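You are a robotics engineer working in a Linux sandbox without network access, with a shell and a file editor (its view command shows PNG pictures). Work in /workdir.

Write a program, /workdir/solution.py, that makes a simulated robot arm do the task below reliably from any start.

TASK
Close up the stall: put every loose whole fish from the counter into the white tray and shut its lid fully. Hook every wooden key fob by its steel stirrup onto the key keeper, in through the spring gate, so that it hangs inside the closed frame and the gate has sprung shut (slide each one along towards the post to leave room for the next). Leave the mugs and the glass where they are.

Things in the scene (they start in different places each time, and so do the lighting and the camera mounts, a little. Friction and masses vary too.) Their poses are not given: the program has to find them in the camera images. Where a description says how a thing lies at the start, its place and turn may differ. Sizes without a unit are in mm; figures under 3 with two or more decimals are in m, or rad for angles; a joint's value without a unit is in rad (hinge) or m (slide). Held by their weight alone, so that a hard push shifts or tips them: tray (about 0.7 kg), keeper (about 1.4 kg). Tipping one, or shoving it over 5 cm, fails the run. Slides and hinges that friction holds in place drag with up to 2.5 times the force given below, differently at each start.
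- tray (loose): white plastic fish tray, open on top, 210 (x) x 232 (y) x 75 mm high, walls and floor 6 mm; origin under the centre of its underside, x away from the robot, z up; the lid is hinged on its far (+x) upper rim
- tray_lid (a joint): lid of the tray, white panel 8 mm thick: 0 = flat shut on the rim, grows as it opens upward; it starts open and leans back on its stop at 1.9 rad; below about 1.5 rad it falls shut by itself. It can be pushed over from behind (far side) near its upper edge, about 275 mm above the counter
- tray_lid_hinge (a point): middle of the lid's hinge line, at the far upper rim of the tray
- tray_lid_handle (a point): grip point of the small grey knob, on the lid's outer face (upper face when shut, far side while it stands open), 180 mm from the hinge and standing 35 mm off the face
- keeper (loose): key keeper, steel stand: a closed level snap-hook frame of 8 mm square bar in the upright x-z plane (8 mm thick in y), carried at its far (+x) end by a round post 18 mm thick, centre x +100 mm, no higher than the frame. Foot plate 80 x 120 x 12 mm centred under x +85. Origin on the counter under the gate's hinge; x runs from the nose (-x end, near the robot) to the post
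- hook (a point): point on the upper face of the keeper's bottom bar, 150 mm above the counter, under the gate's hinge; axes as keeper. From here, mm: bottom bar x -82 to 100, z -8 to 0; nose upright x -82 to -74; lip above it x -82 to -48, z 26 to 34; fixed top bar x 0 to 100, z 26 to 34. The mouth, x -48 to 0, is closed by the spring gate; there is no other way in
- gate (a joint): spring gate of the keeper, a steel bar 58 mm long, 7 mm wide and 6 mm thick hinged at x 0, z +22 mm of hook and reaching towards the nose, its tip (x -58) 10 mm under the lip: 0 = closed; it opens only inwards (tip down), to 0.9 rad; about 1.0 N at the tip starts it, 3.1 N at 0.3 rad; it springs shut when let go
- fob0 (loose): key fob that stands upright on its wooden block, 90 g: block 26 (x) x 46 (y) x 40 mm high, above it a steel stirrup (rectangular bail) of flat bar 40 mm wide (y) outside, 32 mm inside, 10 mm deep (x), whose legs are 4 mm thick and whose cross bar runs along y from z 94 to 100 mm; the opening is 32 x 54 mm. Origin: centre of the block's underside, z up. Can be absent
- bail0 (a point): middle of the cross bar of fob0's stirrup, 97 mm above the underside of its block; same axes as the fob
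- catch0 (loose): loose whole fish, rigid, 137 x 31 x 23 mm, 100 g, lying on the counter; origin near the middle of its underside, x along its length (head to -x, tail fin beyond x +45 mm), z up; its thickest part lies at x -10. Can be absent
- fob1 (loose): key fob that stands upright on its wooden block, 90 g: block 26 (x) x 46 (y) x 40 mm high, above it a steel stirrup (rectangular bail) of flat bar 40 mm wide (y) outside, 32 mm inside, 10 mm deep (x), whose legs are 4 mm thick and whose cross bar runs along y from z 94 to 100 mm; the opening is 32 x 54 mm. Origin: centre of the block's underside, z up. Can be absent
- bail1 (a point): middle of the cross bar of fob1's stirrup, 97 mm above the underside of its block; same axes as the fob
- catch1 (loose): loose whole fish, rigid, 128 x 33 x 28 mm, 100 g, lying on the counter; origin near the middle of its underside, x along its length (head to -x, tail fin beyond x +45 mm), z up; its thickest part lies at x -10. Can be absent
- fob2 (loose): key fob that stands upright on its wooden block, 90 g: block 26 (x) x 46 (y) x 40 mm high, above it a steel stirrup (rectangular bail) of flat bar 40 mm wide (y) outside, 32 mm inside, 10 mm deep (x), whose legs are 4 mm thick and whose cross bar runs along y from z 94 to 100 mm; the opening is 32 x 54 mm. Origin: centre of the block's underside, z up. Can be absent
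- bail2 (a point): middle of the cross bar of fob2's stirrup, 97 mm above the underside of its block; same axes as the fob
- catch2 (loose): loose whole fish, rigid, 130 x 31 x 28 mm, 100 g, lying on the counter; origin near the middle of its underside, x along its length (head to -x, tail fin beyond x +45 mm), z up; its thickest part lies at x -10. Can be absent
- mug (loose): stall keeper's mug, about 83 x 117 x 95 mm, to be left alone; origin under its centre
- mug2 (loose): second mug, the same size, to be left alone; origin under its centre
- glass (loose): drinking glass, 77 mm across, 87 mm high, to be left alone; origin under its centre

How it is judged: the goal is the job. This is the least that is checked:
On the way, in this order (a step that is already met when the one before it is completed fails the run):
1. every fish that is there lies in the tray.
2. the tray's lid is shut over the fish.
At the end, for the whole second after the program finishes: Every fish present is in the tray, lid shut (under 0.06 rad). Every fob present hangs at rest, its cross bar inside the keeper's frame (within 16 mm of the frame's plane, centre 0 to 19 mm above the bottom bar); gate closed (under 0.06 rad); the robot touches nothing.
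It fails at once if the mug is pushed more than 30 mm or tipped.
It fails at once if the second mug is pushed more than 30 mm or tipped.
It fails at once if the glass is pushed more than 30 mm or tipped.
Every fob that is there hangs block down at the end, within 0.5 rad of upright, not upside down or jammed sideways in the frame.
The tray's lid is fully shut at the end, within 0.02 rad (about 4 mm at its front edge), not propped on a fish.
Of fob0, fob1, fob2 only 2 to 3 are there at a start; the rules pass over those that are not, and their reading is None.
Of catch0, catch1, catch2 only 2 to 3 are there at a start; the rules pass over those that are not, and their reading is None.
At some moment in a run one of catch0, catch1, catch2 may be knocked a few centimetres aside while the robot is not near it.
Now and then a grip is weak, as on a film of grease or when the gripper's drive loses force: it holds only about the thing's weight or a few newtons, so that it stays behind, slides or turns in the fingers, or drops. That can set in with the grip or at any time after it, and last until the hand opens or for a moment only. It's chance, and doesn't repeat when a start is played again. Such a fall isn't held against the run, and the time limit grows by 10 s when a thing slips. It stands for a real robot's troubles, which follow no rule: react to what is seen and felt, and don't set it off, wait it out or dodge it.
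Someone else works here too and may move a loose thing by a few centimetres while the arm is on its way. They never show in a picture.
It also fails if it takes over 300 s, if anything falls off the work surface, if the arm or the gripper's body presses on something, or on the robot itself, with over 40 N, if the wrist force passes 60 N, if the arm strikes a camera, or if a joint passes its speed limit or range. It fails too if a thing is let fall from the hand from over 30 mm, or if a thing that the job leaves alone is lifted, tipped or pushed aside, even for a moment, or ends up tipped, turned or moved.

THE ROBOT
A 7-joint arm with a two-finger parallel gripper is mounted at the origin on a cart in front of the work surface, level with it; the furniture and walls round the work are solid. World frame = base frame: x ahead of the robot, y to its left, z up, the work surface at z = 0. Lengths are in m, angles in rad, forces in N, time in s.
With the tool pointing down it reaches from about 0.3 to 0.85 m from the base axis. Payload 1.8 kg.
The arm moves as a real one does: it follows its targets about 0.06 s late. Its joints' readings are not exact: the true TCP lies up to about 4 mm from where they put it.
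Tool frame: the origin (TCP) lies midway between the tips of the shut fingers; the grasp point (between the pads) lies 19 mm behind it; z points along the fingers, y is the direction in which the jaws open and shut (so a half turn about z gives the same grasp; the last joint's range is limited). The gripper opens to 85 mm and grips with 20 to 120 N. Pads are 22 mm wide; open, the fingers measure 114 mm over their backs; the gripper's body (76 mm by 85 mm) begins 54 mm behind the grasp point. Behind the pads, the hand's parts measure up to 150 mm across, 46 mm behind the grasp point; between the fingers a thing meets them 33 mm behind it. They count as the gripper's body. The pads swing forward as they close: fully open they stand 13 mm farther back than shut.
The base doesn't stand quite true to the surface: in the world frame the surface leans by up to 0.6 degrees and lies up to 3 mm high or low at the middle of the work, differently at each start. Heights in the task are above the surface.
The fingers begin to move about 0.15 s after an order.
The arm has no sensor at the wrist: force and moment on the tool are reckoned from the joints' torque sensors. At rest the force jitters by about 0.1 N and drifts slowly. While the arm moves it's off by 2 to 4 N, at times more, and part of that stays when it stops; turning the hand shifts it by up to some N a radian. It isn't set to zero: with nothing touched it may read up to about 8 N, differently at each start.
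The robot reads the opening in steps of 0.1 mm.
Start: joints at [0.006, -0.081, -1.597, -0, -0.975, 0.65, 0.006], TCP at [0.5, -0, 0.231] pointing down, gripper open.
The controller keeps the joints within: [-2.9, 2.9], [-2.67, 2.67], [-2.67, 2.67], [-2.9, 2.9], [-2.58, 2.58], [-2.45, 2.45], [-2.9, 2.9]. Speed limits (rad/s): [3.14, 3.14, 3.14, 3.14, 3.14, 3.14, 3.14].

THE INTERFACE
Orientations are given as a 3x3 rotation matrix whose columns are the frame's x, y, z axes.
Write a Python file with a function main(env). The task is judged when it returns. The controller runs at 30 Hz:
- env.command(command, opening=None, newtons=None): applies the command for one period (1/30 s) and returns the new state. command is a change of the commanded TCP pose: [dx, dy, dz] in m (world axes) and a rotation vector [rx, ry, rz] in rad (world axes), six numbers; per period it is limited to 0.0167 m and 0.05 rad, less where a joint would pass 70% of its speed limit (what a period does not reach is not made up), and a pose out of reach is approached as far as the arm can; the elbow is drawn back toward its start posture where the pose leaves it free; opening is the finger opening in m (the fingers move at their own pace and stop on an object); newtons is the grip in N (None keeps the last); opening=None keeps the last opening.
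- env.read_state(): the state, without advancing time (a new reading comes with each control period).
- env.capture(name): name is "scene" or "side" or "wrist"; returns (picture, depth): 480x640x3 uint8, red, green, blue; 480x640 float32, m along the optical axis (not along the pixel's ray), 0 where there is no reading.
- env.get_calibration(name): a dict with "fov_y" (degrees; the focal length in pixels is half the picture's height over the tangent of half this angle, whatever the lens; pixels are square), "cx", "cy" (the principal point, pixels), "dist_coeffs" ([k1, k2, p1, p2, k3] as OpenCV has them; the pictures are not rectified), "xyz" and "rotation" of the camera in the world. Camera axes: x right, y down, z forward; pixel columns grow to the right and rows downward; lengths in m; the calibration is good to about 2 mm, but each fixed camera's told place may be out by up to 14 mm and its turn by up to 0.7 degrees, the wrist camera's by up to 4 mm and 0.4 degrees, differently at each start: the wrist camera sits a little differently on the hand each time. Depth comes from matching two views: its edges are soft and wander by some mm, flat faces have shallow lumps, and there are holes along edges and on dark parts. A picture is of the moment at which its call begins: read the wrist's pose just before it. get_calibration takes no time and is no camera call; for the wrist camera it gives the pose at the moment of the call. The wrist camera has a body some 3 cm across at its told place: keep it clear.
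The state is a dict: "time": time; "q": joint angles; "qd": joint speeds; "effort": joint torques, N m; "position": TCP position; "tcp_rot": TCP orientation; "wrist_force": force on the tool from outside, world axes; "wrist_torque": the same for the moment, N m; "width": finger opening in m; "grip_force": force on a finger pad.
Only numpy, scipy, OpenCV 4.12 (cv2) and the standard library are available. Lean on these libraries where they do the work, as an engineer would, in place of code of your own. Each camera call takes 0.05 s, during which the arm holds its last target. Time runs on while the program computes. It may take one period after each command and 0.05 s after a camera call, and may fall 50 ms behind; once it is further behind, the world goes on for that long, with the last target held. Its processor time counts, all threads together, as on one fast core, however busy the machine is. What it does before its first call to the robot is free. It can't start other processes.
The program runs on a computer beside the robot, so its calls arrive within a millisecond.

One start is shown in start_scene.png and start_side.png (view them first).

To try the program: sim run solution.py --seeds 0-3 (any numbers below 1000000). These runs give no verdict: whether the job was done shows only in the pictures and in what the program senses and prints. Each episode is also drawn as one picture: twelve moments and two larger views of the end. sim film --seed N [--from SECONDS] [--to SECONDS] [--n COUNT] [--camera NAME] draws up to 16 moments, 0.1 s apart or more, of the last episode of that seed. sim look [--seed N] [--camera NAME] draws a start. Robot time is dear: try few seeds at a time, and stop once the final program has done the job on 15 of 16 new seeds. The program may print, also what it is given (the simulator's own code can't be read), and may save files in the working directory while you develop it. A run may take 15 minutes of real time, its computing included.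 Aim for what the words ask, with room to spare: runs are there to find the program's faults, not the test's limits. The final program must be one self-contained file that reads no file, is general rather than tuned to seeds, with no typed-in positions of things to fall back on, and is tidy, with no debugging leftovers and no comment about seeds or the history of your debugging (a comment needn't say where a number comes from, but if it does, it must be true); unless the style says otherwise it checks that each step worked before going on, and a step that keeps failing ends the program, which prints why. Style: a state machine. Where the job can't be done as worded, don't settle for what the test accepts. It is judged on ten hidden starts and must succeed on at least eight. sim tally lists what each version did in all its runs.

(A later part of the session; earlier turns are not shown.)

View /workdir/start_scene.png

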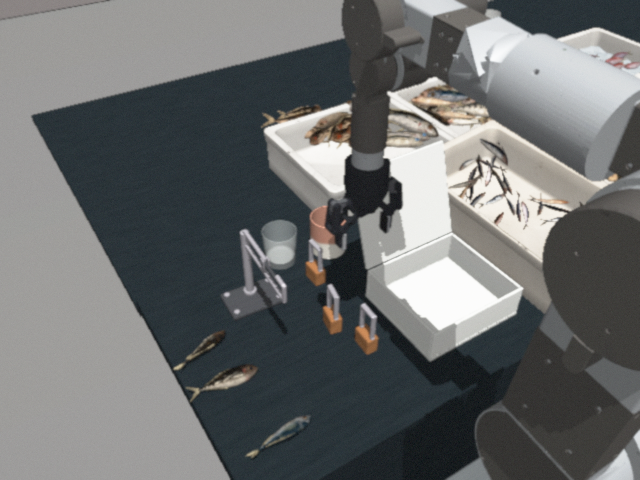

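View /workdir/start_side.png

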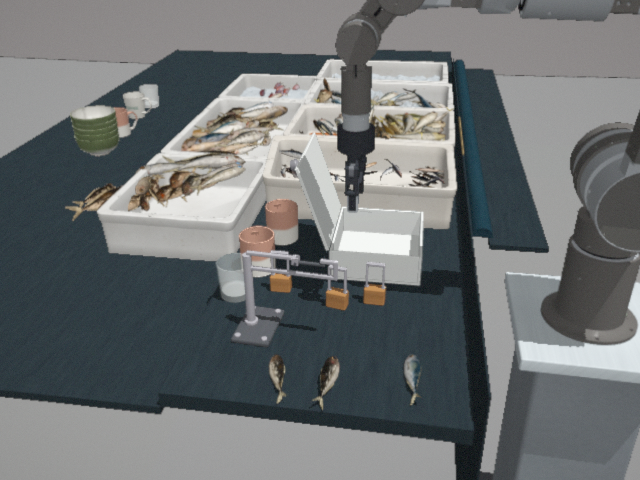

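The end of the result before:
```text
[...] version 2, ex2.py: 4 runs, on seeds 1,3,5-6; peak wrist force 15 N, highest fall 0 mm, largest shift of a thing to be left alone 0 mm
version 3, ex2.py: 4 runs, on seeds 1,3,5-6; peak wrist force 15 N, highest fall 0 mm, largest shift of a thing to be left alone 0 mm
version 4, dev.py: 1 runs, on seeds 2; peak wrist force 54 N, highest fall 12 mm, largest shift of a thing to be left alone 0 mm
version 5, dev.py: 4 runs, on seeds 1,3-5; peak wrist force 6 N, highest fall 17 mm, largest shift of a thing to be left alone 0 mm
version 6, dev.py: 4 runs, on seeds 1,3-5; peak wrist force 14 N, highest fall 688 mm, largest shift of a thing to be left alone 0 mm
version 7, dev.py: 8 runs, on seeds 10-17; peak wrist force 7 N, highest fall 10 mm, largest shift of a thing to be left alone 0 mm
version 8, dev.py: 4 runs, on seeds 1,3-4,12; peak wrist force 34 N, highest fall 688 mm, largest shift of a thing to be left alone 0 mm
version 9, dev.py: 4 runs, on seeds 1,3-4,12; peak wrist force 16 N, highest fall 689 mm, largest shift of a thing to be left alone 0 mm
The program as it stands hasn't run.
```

```bash
cd /workdir && ls -lt | head -20; f=$(ls -t *.txt | head -1); cat $f | cut -c1-220; awk 'length>120{print FILENAME": "FNR": "length}' solution.py
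```

```text
total 5876
-rw-r--r-- 1 agent agent   70702 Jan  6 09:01 solution.py
drwxr-xr-x 2 agent agent    4096 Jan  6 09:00 pics
-rw-r--r-- 1 agent agent   10943 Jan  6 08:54 o2.txt
drwxr-xr-x 2 agent agent    4096 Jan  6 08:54 d
-rw-r--r-- 1 agent agent   73931 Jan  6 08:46 dev.py
-rw-r--r-- 1 agent agent  392325 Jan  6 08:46 a.png
-rw-r--r-- 1 agent agent    1622 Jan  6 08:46 t4.py
drwxr-xr-x 2 agent agent    4096 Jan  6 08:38 keep
-rw-r--r-- 1 agent agent    1030 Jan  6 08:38 drop.py
-rw-r--r-- 1 agent agent     754 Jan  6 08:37 t3.py
-rw-r--r-- 1 agent agent   88440 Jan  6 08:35 b.png
-rw-r--r-- 1 agent agent   18000 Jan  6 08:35 o1.txt
-rw-r--r-- 1 agent agent    1504 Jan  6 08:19 t2.py
-rw-r--r-- 1 agent agent    2489 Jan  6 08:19 tail.py
-rw-r--r-- 1 agent agent    1562 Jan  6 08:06 t1.py
-rw-r--r-- 1 agent agent 1331516 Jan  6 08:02 c.png
-rw-r--r-- 1 agent agent     653 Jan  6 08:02 plot.py
-rw-r--r-- 1 agent agent    2776 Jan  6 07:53 off.py
-rw-r--r-- 1 agent agent   42057 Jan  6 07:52 p.out
seed 1: ran (133.72 s, 3.4 s of it while the program computed)
  peaks (forces smoothed over 0.04 s; joint_speed as a share of its limit): {'wrist_N': 8.16, 'joint_speed': 0.56}; upsets: ['catch1 knocked at 44.2 s']
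  printed:
    tag 36738
    0.1 #0 calibrate 
    2.6 #3 survey 
    6.1 #6 choose 
    6.1 #6 shut_lid 
    12.0 #8 survey 
    16.1 #11 choose [458.9   94.43  95.98] Posture.STANDING
    17.4 #12 pick_fob [456.74  94.6   95.53   1.47   0.  ] 38.9 [  1.27   0.   -23.66]
    DROP 28.0 [426.36 184.55 169.34   0.03   0.  ]
    23 s, BRING_FOB: the grip has gone weak
    28.5 #16 recover 
    29.9 #16 survey 
    36.0 #20 choose [615.15  63.21  95.89] Posture.STANDING
    36.1 #20 pick_fob [614.2   60.23  95.07   1.32   0.  ] 38.9 [  1.08   0.   -23.59]
    41.4 #22 bring_fob [-37.96   0.01  43.21] [  1.17   0.   -23.66] -0.0 [522.77 187.81 149.98] 0.018
    48.8 #24 press_gate [-37.48   0.    19.68] [  1.24   0.   -23.67] 0.002 [522.77 187.81 149.98] 0.018
    50.4 #26 latch [-67.31  -0.06  13.18] [  1.08   0.   -23.69] 0.001 [522.77 187.81 149.98] 0.018
    52.0 #27 hang_fob [66.06  3.14] [524.24 185.6  149.33]
    58.2 #28 choose [526.06  36.39  11.33] Posture.LYING
    58.2 #28 stand_fob 
    70.0 #29 survey 
    78.3 #33 choose [343.49 145.83  14.12] Posture.LYING
    78.3 #33 stand_fob 
    95.0 #34 survey 
    103.9 #38 choose [366.95  95.79  96.03] Posture.STANDING
    103.9 #38 pick_fob [366.65  99.79  96.09  -1.16   0.  ] 38.8 [  0.19   0.   -23.07]
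    109.0 #40 bring_fob [-38.07   0.37  43.2 ] [  0.     0.   -21.02] 0.006 [522.97 187.83 149.99] 0.017
    114.5 #42 press_gate [-37.65  -0.03  19.69] [  0.     0.   -20.95] -0.022 [522.97 187.83 149.99] 0.017
    116.1 #44 latch [-67.01  -0.05  13.18] [  0.18   0.   -20.97] 0.005 [522.97 187.83 149.99] 0.017
    117.7 #45 hang_fob [34.74  3.28 66.63  3.27] [523.76 185.21 149.28]
    123.6 #46 choose [366.65  99.79  97.09] Posture.STANDING
    123.7 #46 survey 
    130.0 #50 choose [366.65  99.79  97.09] Posture.STANDING
    130.0 #50 inspect [34.3   3.05 67.33  3.14] [523.69 185.36 149.37]
    Done: 0 fish under the shut lid, 2 fobs on the keeper.
    dips [109.7]
    real 347 captures 51 57
seed 3: ran (136.37 s, 3.29 s of it while the program computed)
  peaks (forces smoothed over 0.04 s; joint_speed as a share of its limit): {'wrist_N': 5.85, 'joint_speed': 0.55}; upsets: ['catch0 was moved 25 mm at 20.0 s', 'catch2 knocked at 36.8 s']
  printed:
    tag 33440
    0.1 #0 calibrate 
    2.6 #3 survey 
    6.2 #6 choose 
    6.2 #6 shut_lid 
    12.3 #8 survey 
    16.7 #11 choose [479.8   93.92  95.62] Posture.STANDING
    18 s, PICK_FOB: the fob has shifted in the fingers
    23.3 #14 recover 
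    26.5 #14 survey 
    33.6 #18 choose [479.67  45.76  95.4 ] Posture.STANDING
    33.6 #18 pick_fob [479.14  43.68  95.1    1.47   0.  ] 38.9 [  1.01   0.   -23.26]
    DROP 42.5 [412.29 161.49 169.59   0.08  -0.  ]
    39 s, BRING_FOB: the fob is not in the hand
    43.0 #22 recover 
    44.3 #22 survey 
    50.6 #26 choose [594.95  49.03  95.97] Posture.STANDING
    50.6 #26 pick_fob [594.18  46.57  94.87   1.63   0.  ] 38.8 [  0.43   0.   -23.37]
    56.3 #28 bring_fob [-37.85  -0.4   43.22] [  0.16   0.   -18.57] -0.009 [532.46 171.48 149.31] 0.082
    62.9 #30 press_gate [-37.68  -0.01  19.77] [  0.16   0.   -18.61] -0.018 [532.46 171.48 149.31] 0.082
    DROP 65.0 [483.53 167.45 147.46   0.08  -0.01]
    64 s, LATCH: the grip has gone weak
    65.5 #32 recover 
    67.4 #32 survey 
    73.7 #36 choose 
    73.7 #36 regrip_fob [-32.22   0.07   3.43] [  0.35   0.   -20.27] -0.001 [536.59 169.8  148.8 ] 0.081
    77.1 #37 hang_fob [67.55  3.21] [536.52 169.51 148.86]
    82.9 #38 choose [376.96 282.8   23.17] Posture.LYING
    82.9 #38 stand_fob 
    98.3 #39 survey 
    106.7 #43 choose [352.53 224.01  94.92] Posture.STANDING
    106.7 #43 pick_fob [356.26 227.96  95.17  -0.1    0.  ] 38.9 [  0.35   0.   -23.35]
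    112.6 #46 bring_fob [-37.95   0.05  43.2 ] [  0.48   0.   -23.38] 0.003 [536.09 171.63 149.27] 0.082
    117.2 #48 press_gate [-37.7    0.12  19.6 ] [  0.39   0.   -23.31] -0.008 [536.09 171.63 149.27] 0.082
    118.9 #50 latch [-67.08  -0.05  13.17] [  0.47   0.   -23.3 ] -0.001 [536.09 171.63 149.27] 0.082
    120.6 #51 hang_fob [35.36  3.42 67.55  3.4 ] [536.66 169.63 148.77]
    126.2 #52 choose [356.26 227.96  96.17] Posture.STANDING
    126.2 #52 survey 
    132.6 #56 choose [356.26 227.96  96.17] Posture.STANDING
    132.6 #56 inspect [35.76  3.24 68.38  3.52] [536.1  169.68 148.79]
    Done: 0 fish under the shut lid, 2 fobs on the keeper.
    dips [22.8  57.62]
    real 358 captures 57 55
seed 4: ran (169.3 s, 6.17 s of it while the program computed)
  peaks (forces smoothed over 0.04 s; joint_speed as a share of its limit): {'wrist_N': 15.84, 'joint_speed': 0.54}
  printed:
    tag 35410
    0.1 #0 calibrate 
    2.5 #3 survey 
    5.9 #6 choose 
    5.9 #6 shut_lid 
    11.8 #8 survey 
    16.0 #11 choose [662.79  81.77  95.47] Posture.STANDING
    17.2 #12 pick_fob [663.64  82.57  96.17  -1.63   0.  ] 38.9 [ -0.36   0.   -24.05]
    DROP 28.7 [390.9  176.77 173.28  -0.1    0.  ]
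    23 s, BRING_FOB: the load slipped out of the fingers
    29.3 #16 recover 
    30.7 #16 survey 
    36.7 #20 choose [270.69 231.21  12.78] Posture.LYING
    37 s, STAND_FOB: there is no room for the hand round the thing
    38.3 #21 nudge 
    44.8 #21 survey 
    53.2 #25 choose [248.91 178.28  13.28] Posture.LYING
    53 s, STAND_FOB: the hand met something with 11 N
    60.3 #26 recover 
    65.2 #26 survey 
    72.1 #30 choose [426.06  76.04  97.01] Posture.STANDING
    72.1 #30 pick_fob [425.53  77.54  96.88  -1.58   0.  ] 38.9 [ -0.13   0.   -23.67]
    DROP 80.1 [282.17 178.61 191.88  -0.21  -0.  ]
    78 s, BRING_FOB: the grip has gone weak
    80.6 #32 recover 
    81.9 #32 survey 
    88.4 #36 choose [275.62 193.8   97.08] Posture.STANDING
    88.4 #36 pick_fob [278.97 198.16  97.53  -0.13   0.  ] 38.9 [  0.07   0.   -23.53]
    92.8 #38 bring_fob [-38.06   0.05  43.2 ] [  0.02   0.   -23.51] 0.006 [428.03 174.49 151.85] -0.101
    97.0 #40 press_gate [-37.69  -0.04  19.58] [  0.07   0.   -23.52] 0.002 [428.03 174.49 151.85] -0.101
    98.7 #42 latch [-66.95  -0.13  13.1 ] [  0.22   0.   -23.45] 0.003 [428.03 174.49 151.85] -0.101
    100.3 #43 hang_fob [66.72  3.36] [428.73 170.07 150.61]
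    106.3 #44 choose [518.01  58.31  97.36] Posture.STANDING
    106.3 #44 pick_fob [518.32  57.6   96.67  -1.66   0.  ] 38.9 [  0.14   0.   -23.77]
    111.9 #46 bring_fob [-38.    -0.03  43.21] [  0.09   0.   -23.82] 0.003 [428.71 173.88 151.82] -0.104
    118.9 #48 press_gate [-37.62  -0.14  19.62] [  0.2    0.   -23.83] -0.001 [428.71 173.88 151.82] -0.104
    120.5 #50 latch [-67.1   -0.02  13.15] [  0.26   0.   -23.84] 0.005 [428.71 173.88 151.82] -0.104
    122.2 #51 hang_fob [33.39  3.25 66.84  3.06] [428.24 170.25 150.64]
    127.5 #52 choose [285.73 112.06  15.17] Posture.LYING
    127.5 #52 stand_fob 
    140.4 #53 survey 
    148.1 #57 choose [396.96 278.32  12.41] Posture.LYING
    148 s, STAND_FOB: there is no room for the hand round the thing
    149 s, NUDGE: there is no way to push the thing clear
    149.7 #58 recover 
    151.1 #58 survey 
    157.2 #62 choose [396.7  280.02  12.67] Posture.LYING
    157 s, STAND_FOB: there is no room for the hand round the thing
    159 s, NUDGE: there is no way to push the thing clear
    159.0 #63 recover 
    160.4 #63 survey 
    166.4 #67 choose [396.68 277.45  12.24] Posture.LYING
    166 s, STAND_FOB: there is no room for the hand round the thing
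    Stopped: STAND_FOB keeps failing: there is no room for the hand round the thing.
    dips [22.96 78.22]
    real 419 captures 68 78
seed 12: ran (163.46 s, 6.69 s of it while the program computed)
  peaks (forces smoothed over 0.04 s; joint_speed as a share of its limit): {'wrist_N': 5.2, 'joint_speed': 0.62}; upsets: ['catch0 knocked at 16.7 s']
  printed:
    tag 35771
    0.1 #0 calibrate 
    2.6 #3 survey 
    6.2 #6 choose [402.24 279.61   0.  ] 22.268448
    6.3 #6 pick_fish [407.41 283.8   49.    -1.31   0.  ] 26.6 None
    12.4 #8 stow_fish 1.09
    21.1 #10 choose [520.18 289.31   0.  ] 24.32366
    21.1 #10 pick_fish [403.78 278.38  65.3    1.45   0.  ] 33.6 None
    33.6 #12 survey 
    39.6 #15 choose [399.14 234.45   0.  ] 23.589582
    39.7 #15 pick_fish [404.86 249.72  49.6    1.61   0.25] 26.4 None
    47.2 #18 stow_fish 2.18
    56.4 #20 choose [613.84 291.63   0.  ] 22.614754
    56.5 #20 pick_fish [617.1  288.01  49.     1.46   0.  ] 25.3 None
    62.6 #22 stow_fish 3.12
    72.4 #24 choose [617.1  288.01   0.  ] 23.000751
    72.5 #24 survey 
    78.2 #27 choose [617.1  288.01   0.  ] 23.000751
    78.3 #27 shut_lid 
    84.8 #29 survey 
    89.0 #32 choose [527.08  67.92  95.59] Posture.STANDING
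    90.3 #33 pick_fob [525.46  68.84  94.95  -1.62   0.  ] 38.9 [  0.46   0.   -23.35]
    95.9 #35 bring_fob [-37.96   0.05  43.21] [  0.57   0.   -23.4 ] 0.006 [537.26 195.75 149.26] -0.083
    102.6 #37 press_gate [-37.56   0.24  19.7 ] [  0.55   0.   -23.37] -0.011 [537.26 195.75 149.26] -0.083
    104.3 #39 latch [-67.2   -0.03  13.13] [  0.52   0.   -23.35] 0.006 [537.26 195.75 149.26] -0.083
    105.9 #40 hang_fob [67.33  3.19] [537.82 193.84 148.85]
    112.3 #41 choose [611.49  57.56  95.87] Posture.STANDING
    112.3 #41 pick_fob [610.84  56.89  94.77  -1.23   0.  ] 38.9 [  0.81   0.   -23.42]
    117.5 #43 bring_fob [-37.97   0.03  43.21] [  0.82   0.   -23.47] 0.003 [536.87 195.94 149.21] -0.081
    124.3 #45 press_gate [-37.36  -0.16  19.69] [  0.79   0.   -23.44] -0.012 [536.87 195.94 149.21] -0.081
    126.0 #47 latch [-67.13  -0.01  13.19] [  0.84   0.   -23.46] 0.006 [536.87 195.94 149.21] -0.081
    127.7 #48 hang_fob [33.76  3.35 68.    3.27] [537.34 194.14 148.74]
    133.6 #49 choose [444.46  53.18  95.89] Posture.STANDING
    133.7 #49 pick_fob [443.54  53.49  95.2   -1.34   0.  ] 38.9 [  0.35   0.   -23.38]
    139.0 #51 bring_fob [-37.95   0.06  43.21] [  0.24   0.   -23.36] 0.004 [537.03 195.86 149.26] -0.082
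    144.9 #53 press_gate [-37.57   0.15  19.74] [  0.14   0.   -23.38] -0.016 [537.03 195.86 149.26] -0.082
    146.5 #55 latch [-67.25  -0.03  13.11] [  0.08   0.   -23.33] 0.005 [537.03 195.86 149.26] -0.082
    148.2 #56 hang_fob [-0.56  3.37 32.73  3.64 66.88  3.3 ] [538.27 193.79 148.73]
    153.3 #57 choose [443.54  53.49  96.2 ] Posture.STANDING
    153.3 #57 survey 
    159.7 #61 choose [443.54  53.49  96.2 ] Posture.STANDING
    159.7 #61 inspect [ 0.09  3.21 33.05  3.34 67.44  3.28] [537.53 193.99 148.83]
    Done: 3 fish under the shut lid, 3 fobs on the keeper.
    dips []
    real 466 captures 62 61
seed 1 drawn, picture: /workdir/pics/film_34_1.png
seed 3 drawn, picture: /workdir/pics/film_34_3.png
seed 4 drawn, picture: /workdir/pics/film_34_4.png
seed 12 drawn, picture: /workdir/pics/film_34_12.png
4 run
solution.py: 1341: 131
solution.py: 1342: 121
solution.py: 1369: 123
```

View /workdir/pics/film_34_1.png

```bash
cd /workdir && grep -n -i "^seed\|peaks\|fell\|fall" o1.txt o2.txt | cut -c1-260; ls pics | tail -30
```

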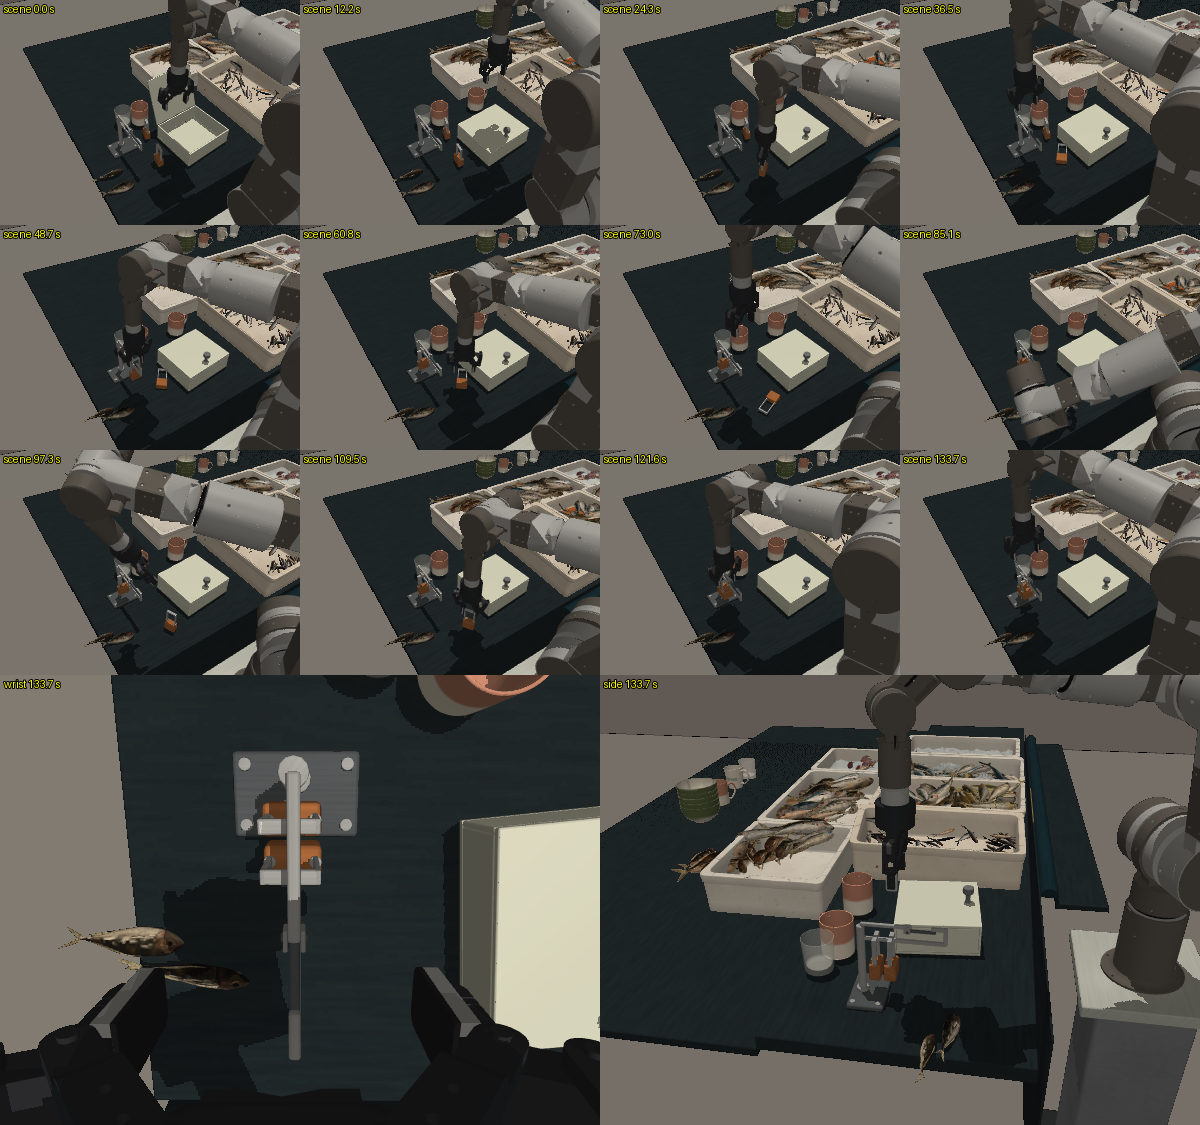

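```text
o1.txt:1:seed 10: ran (108.12 s, 3.38 s of it while the program computed)
o1.txt:2:  peaks (forces smoothed over 0.04 s; joint_speed as a share of its limit): {'wrist_N': 5.95, 'joint_speed': 0.59}; upsets: ['catch0 knocked at 20.8 s']
o1.txt:37:seed 11: ran (138.05 s, 4.75 s of it while the program computed)
o1.txt:38:  peaks (forces smoothed over 0.04 s; joint_speed as a share of its limit): {'wrist_N': 4.11, 'joint_speed': 0.44}; upsets: ['catch2 knocked at 28.1 s']
o1.txt:80:seed 12: ran (64.69 s, 4.58 s of it while the program computed)
o1.txt:81:  peaks (forces smoothed over 0.04 s; joint_speed as a share of its limit): {'wrist_N': 4.07, 'joint_speed': 0.62}; upsets: ['catch0 knocked at 16.7 s']
o1.txt:114:seed 13: ran (111.51 s, 3.12 s of it while the program computed)
o1.txt:115:  peaks (forces smoothed over 0.04 s; joint_speed as a share of its limit): {'wrist_N': 6.5, 'joint_speed': 0.56}; upsets: ['catch0 was moved 32 mm at 7.7 s', 'catch0 knocked at 53.3 s']
o1.txt:150:seed 14: ran (108.78 s, 3.45 s of it while the program computed)
o1.txt:151:  peaks (forces smoothed over 0.04 s; joint_speed as a share of its limit): {'wrist_N': 5.93, 'joint_speed': 0.42}; upsets: ['catch2 knocked at 52.5 s']
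o1.txt:186:seed 15: ran (131.52 s, 3.86 s of it while the program computed)
o1.txt:187:  peaks (forces smoothed over 0.04 s; joint_speed as a share of its limit): {'wrist_N': 6.58, 'joint_speed': 0.6}; upsets: ['catch2 knocked at 37.9 s']
o1.txt:228:seed 16: ran (109.82 s, 3.36 s of it while the program computed)
o1.txt:229:  peaks (forces smoothed over 0.04 s; joint_speed as a share of its limit): {'wrist_N': 4.84, 'joint_speed': 0.58}; upsets: ['tray was moved 20 mm at 15.5 s']
o1.txt:264:seed 17: ran (139.98 s, 4.12 s of it while the program computed)
o1.txt:265:  peaks (forces smoothed over 0.04 s; joint_speed as a share of its limit): {'wrist_N': 6.47, 'joint_speed': 0.45}; upsets: ['catch1 knocked at 51.7 s']
o1.txt:307:seed 10 drawn, picture: /workdir/pics/film_26_10.png
o1.txt:308:seed 11 drawn, picture: /workdir/pics/film_26_11.png
o1.txt:309:seed 12 drawn, picture: /workdir/pics/film_26_12.png
o1.txt:310:seed 13 drawn, picture: /workdir/pics/film_26_13.png
o1.txt:311:seed 14 drawn, picture: /workdir/pics/film_26_14.png
o1.txt:312:seed 15 drawn, picture: /workdir/pics/film_26_15.png
o1.txt:313:seed 16 drawn, picture: /workdir/pics/film_26_16.png
o1.txt:314:seed 17 drawn, picture: /workdir/pics/film_26_17.png
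o2.txt:1:seed 1: ran (133.72 s, 3.4 s of it while the program computed)
o2.txt:2:  peaks (forces smoothed over 0.04 s; joint_speed as a share of its limit): {'wrist_N': 8.16, 'joint_speed': 0.56}; upsets: ['catch1 knocked at 44.2 s']
o2.txt:41:seed 3: ran (136.37 s, 3.29 s of it while the program computed)
o2.txt:42:  peaks (forces smoothed over 0.04 s; joint_speed as a share of its limit): {'wrist_N': 5.85, 'joint_speed': 0.55}; upsets: ['catch0 was moved 25 mm at 20.0 s', 'catch2 knocked at 36.8 s']
o2.txt:87:seed 4: ran (169.3 s, 6.17 s of it while the program computed)
o2.txt:88:  peaks (forces smoothed over 0.04 s; joint_speed as a share of its limit): {'wrist_N': 15.84, 'joint_speed': 0.54}
o2.txt:146:seed 12: ran (163.46 s, 6.69 s of it while the program computed)
o2.txt:147:  peaks (forces smoothed over 0.04 s; joint_speed as a share of its limit): {'wrist_N': 5.2, 'joint_speed': 0.62}; upsets: ['catch0 knocked at 16.7 s']
o2.txt:194:seed 1 drawn, picture: /workdir/pics/film_34_1.png
o2.txt:195:seed 3 drawn, picture: /workdir/pics/film_34_3.png
o2.txt:196:seed 4 drawn, picture: /workdir/pics/film_34_4.png
o2.txt:197:seed 12 drawn, picture: /workdir/pics/film_34_12.png
film_26_16.png
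film_26_17.png
film_30_1.png
film_30_12.png
film_30_3.png
film_30_4.png
film_34_1.png
film_34_12.png
film_34_3.png
film_34_4.png
film_5_1.png
film_5_3.png
film_5_5.png
film_5_6.png
film_9_1.png
film_9_3.png
film_9_5.png
film_9_6.png
look_1.png
look_2.png
look_3.png
look_4.png
look_5.png
look_6.png
look_7.png
part_0_2.png
part_1_1.png
part_2_4.png
part_3_4.png
part_4_4.png
```

View /workdir/pics/film_34_3.png

View /workdir/pics/film_34_4.png

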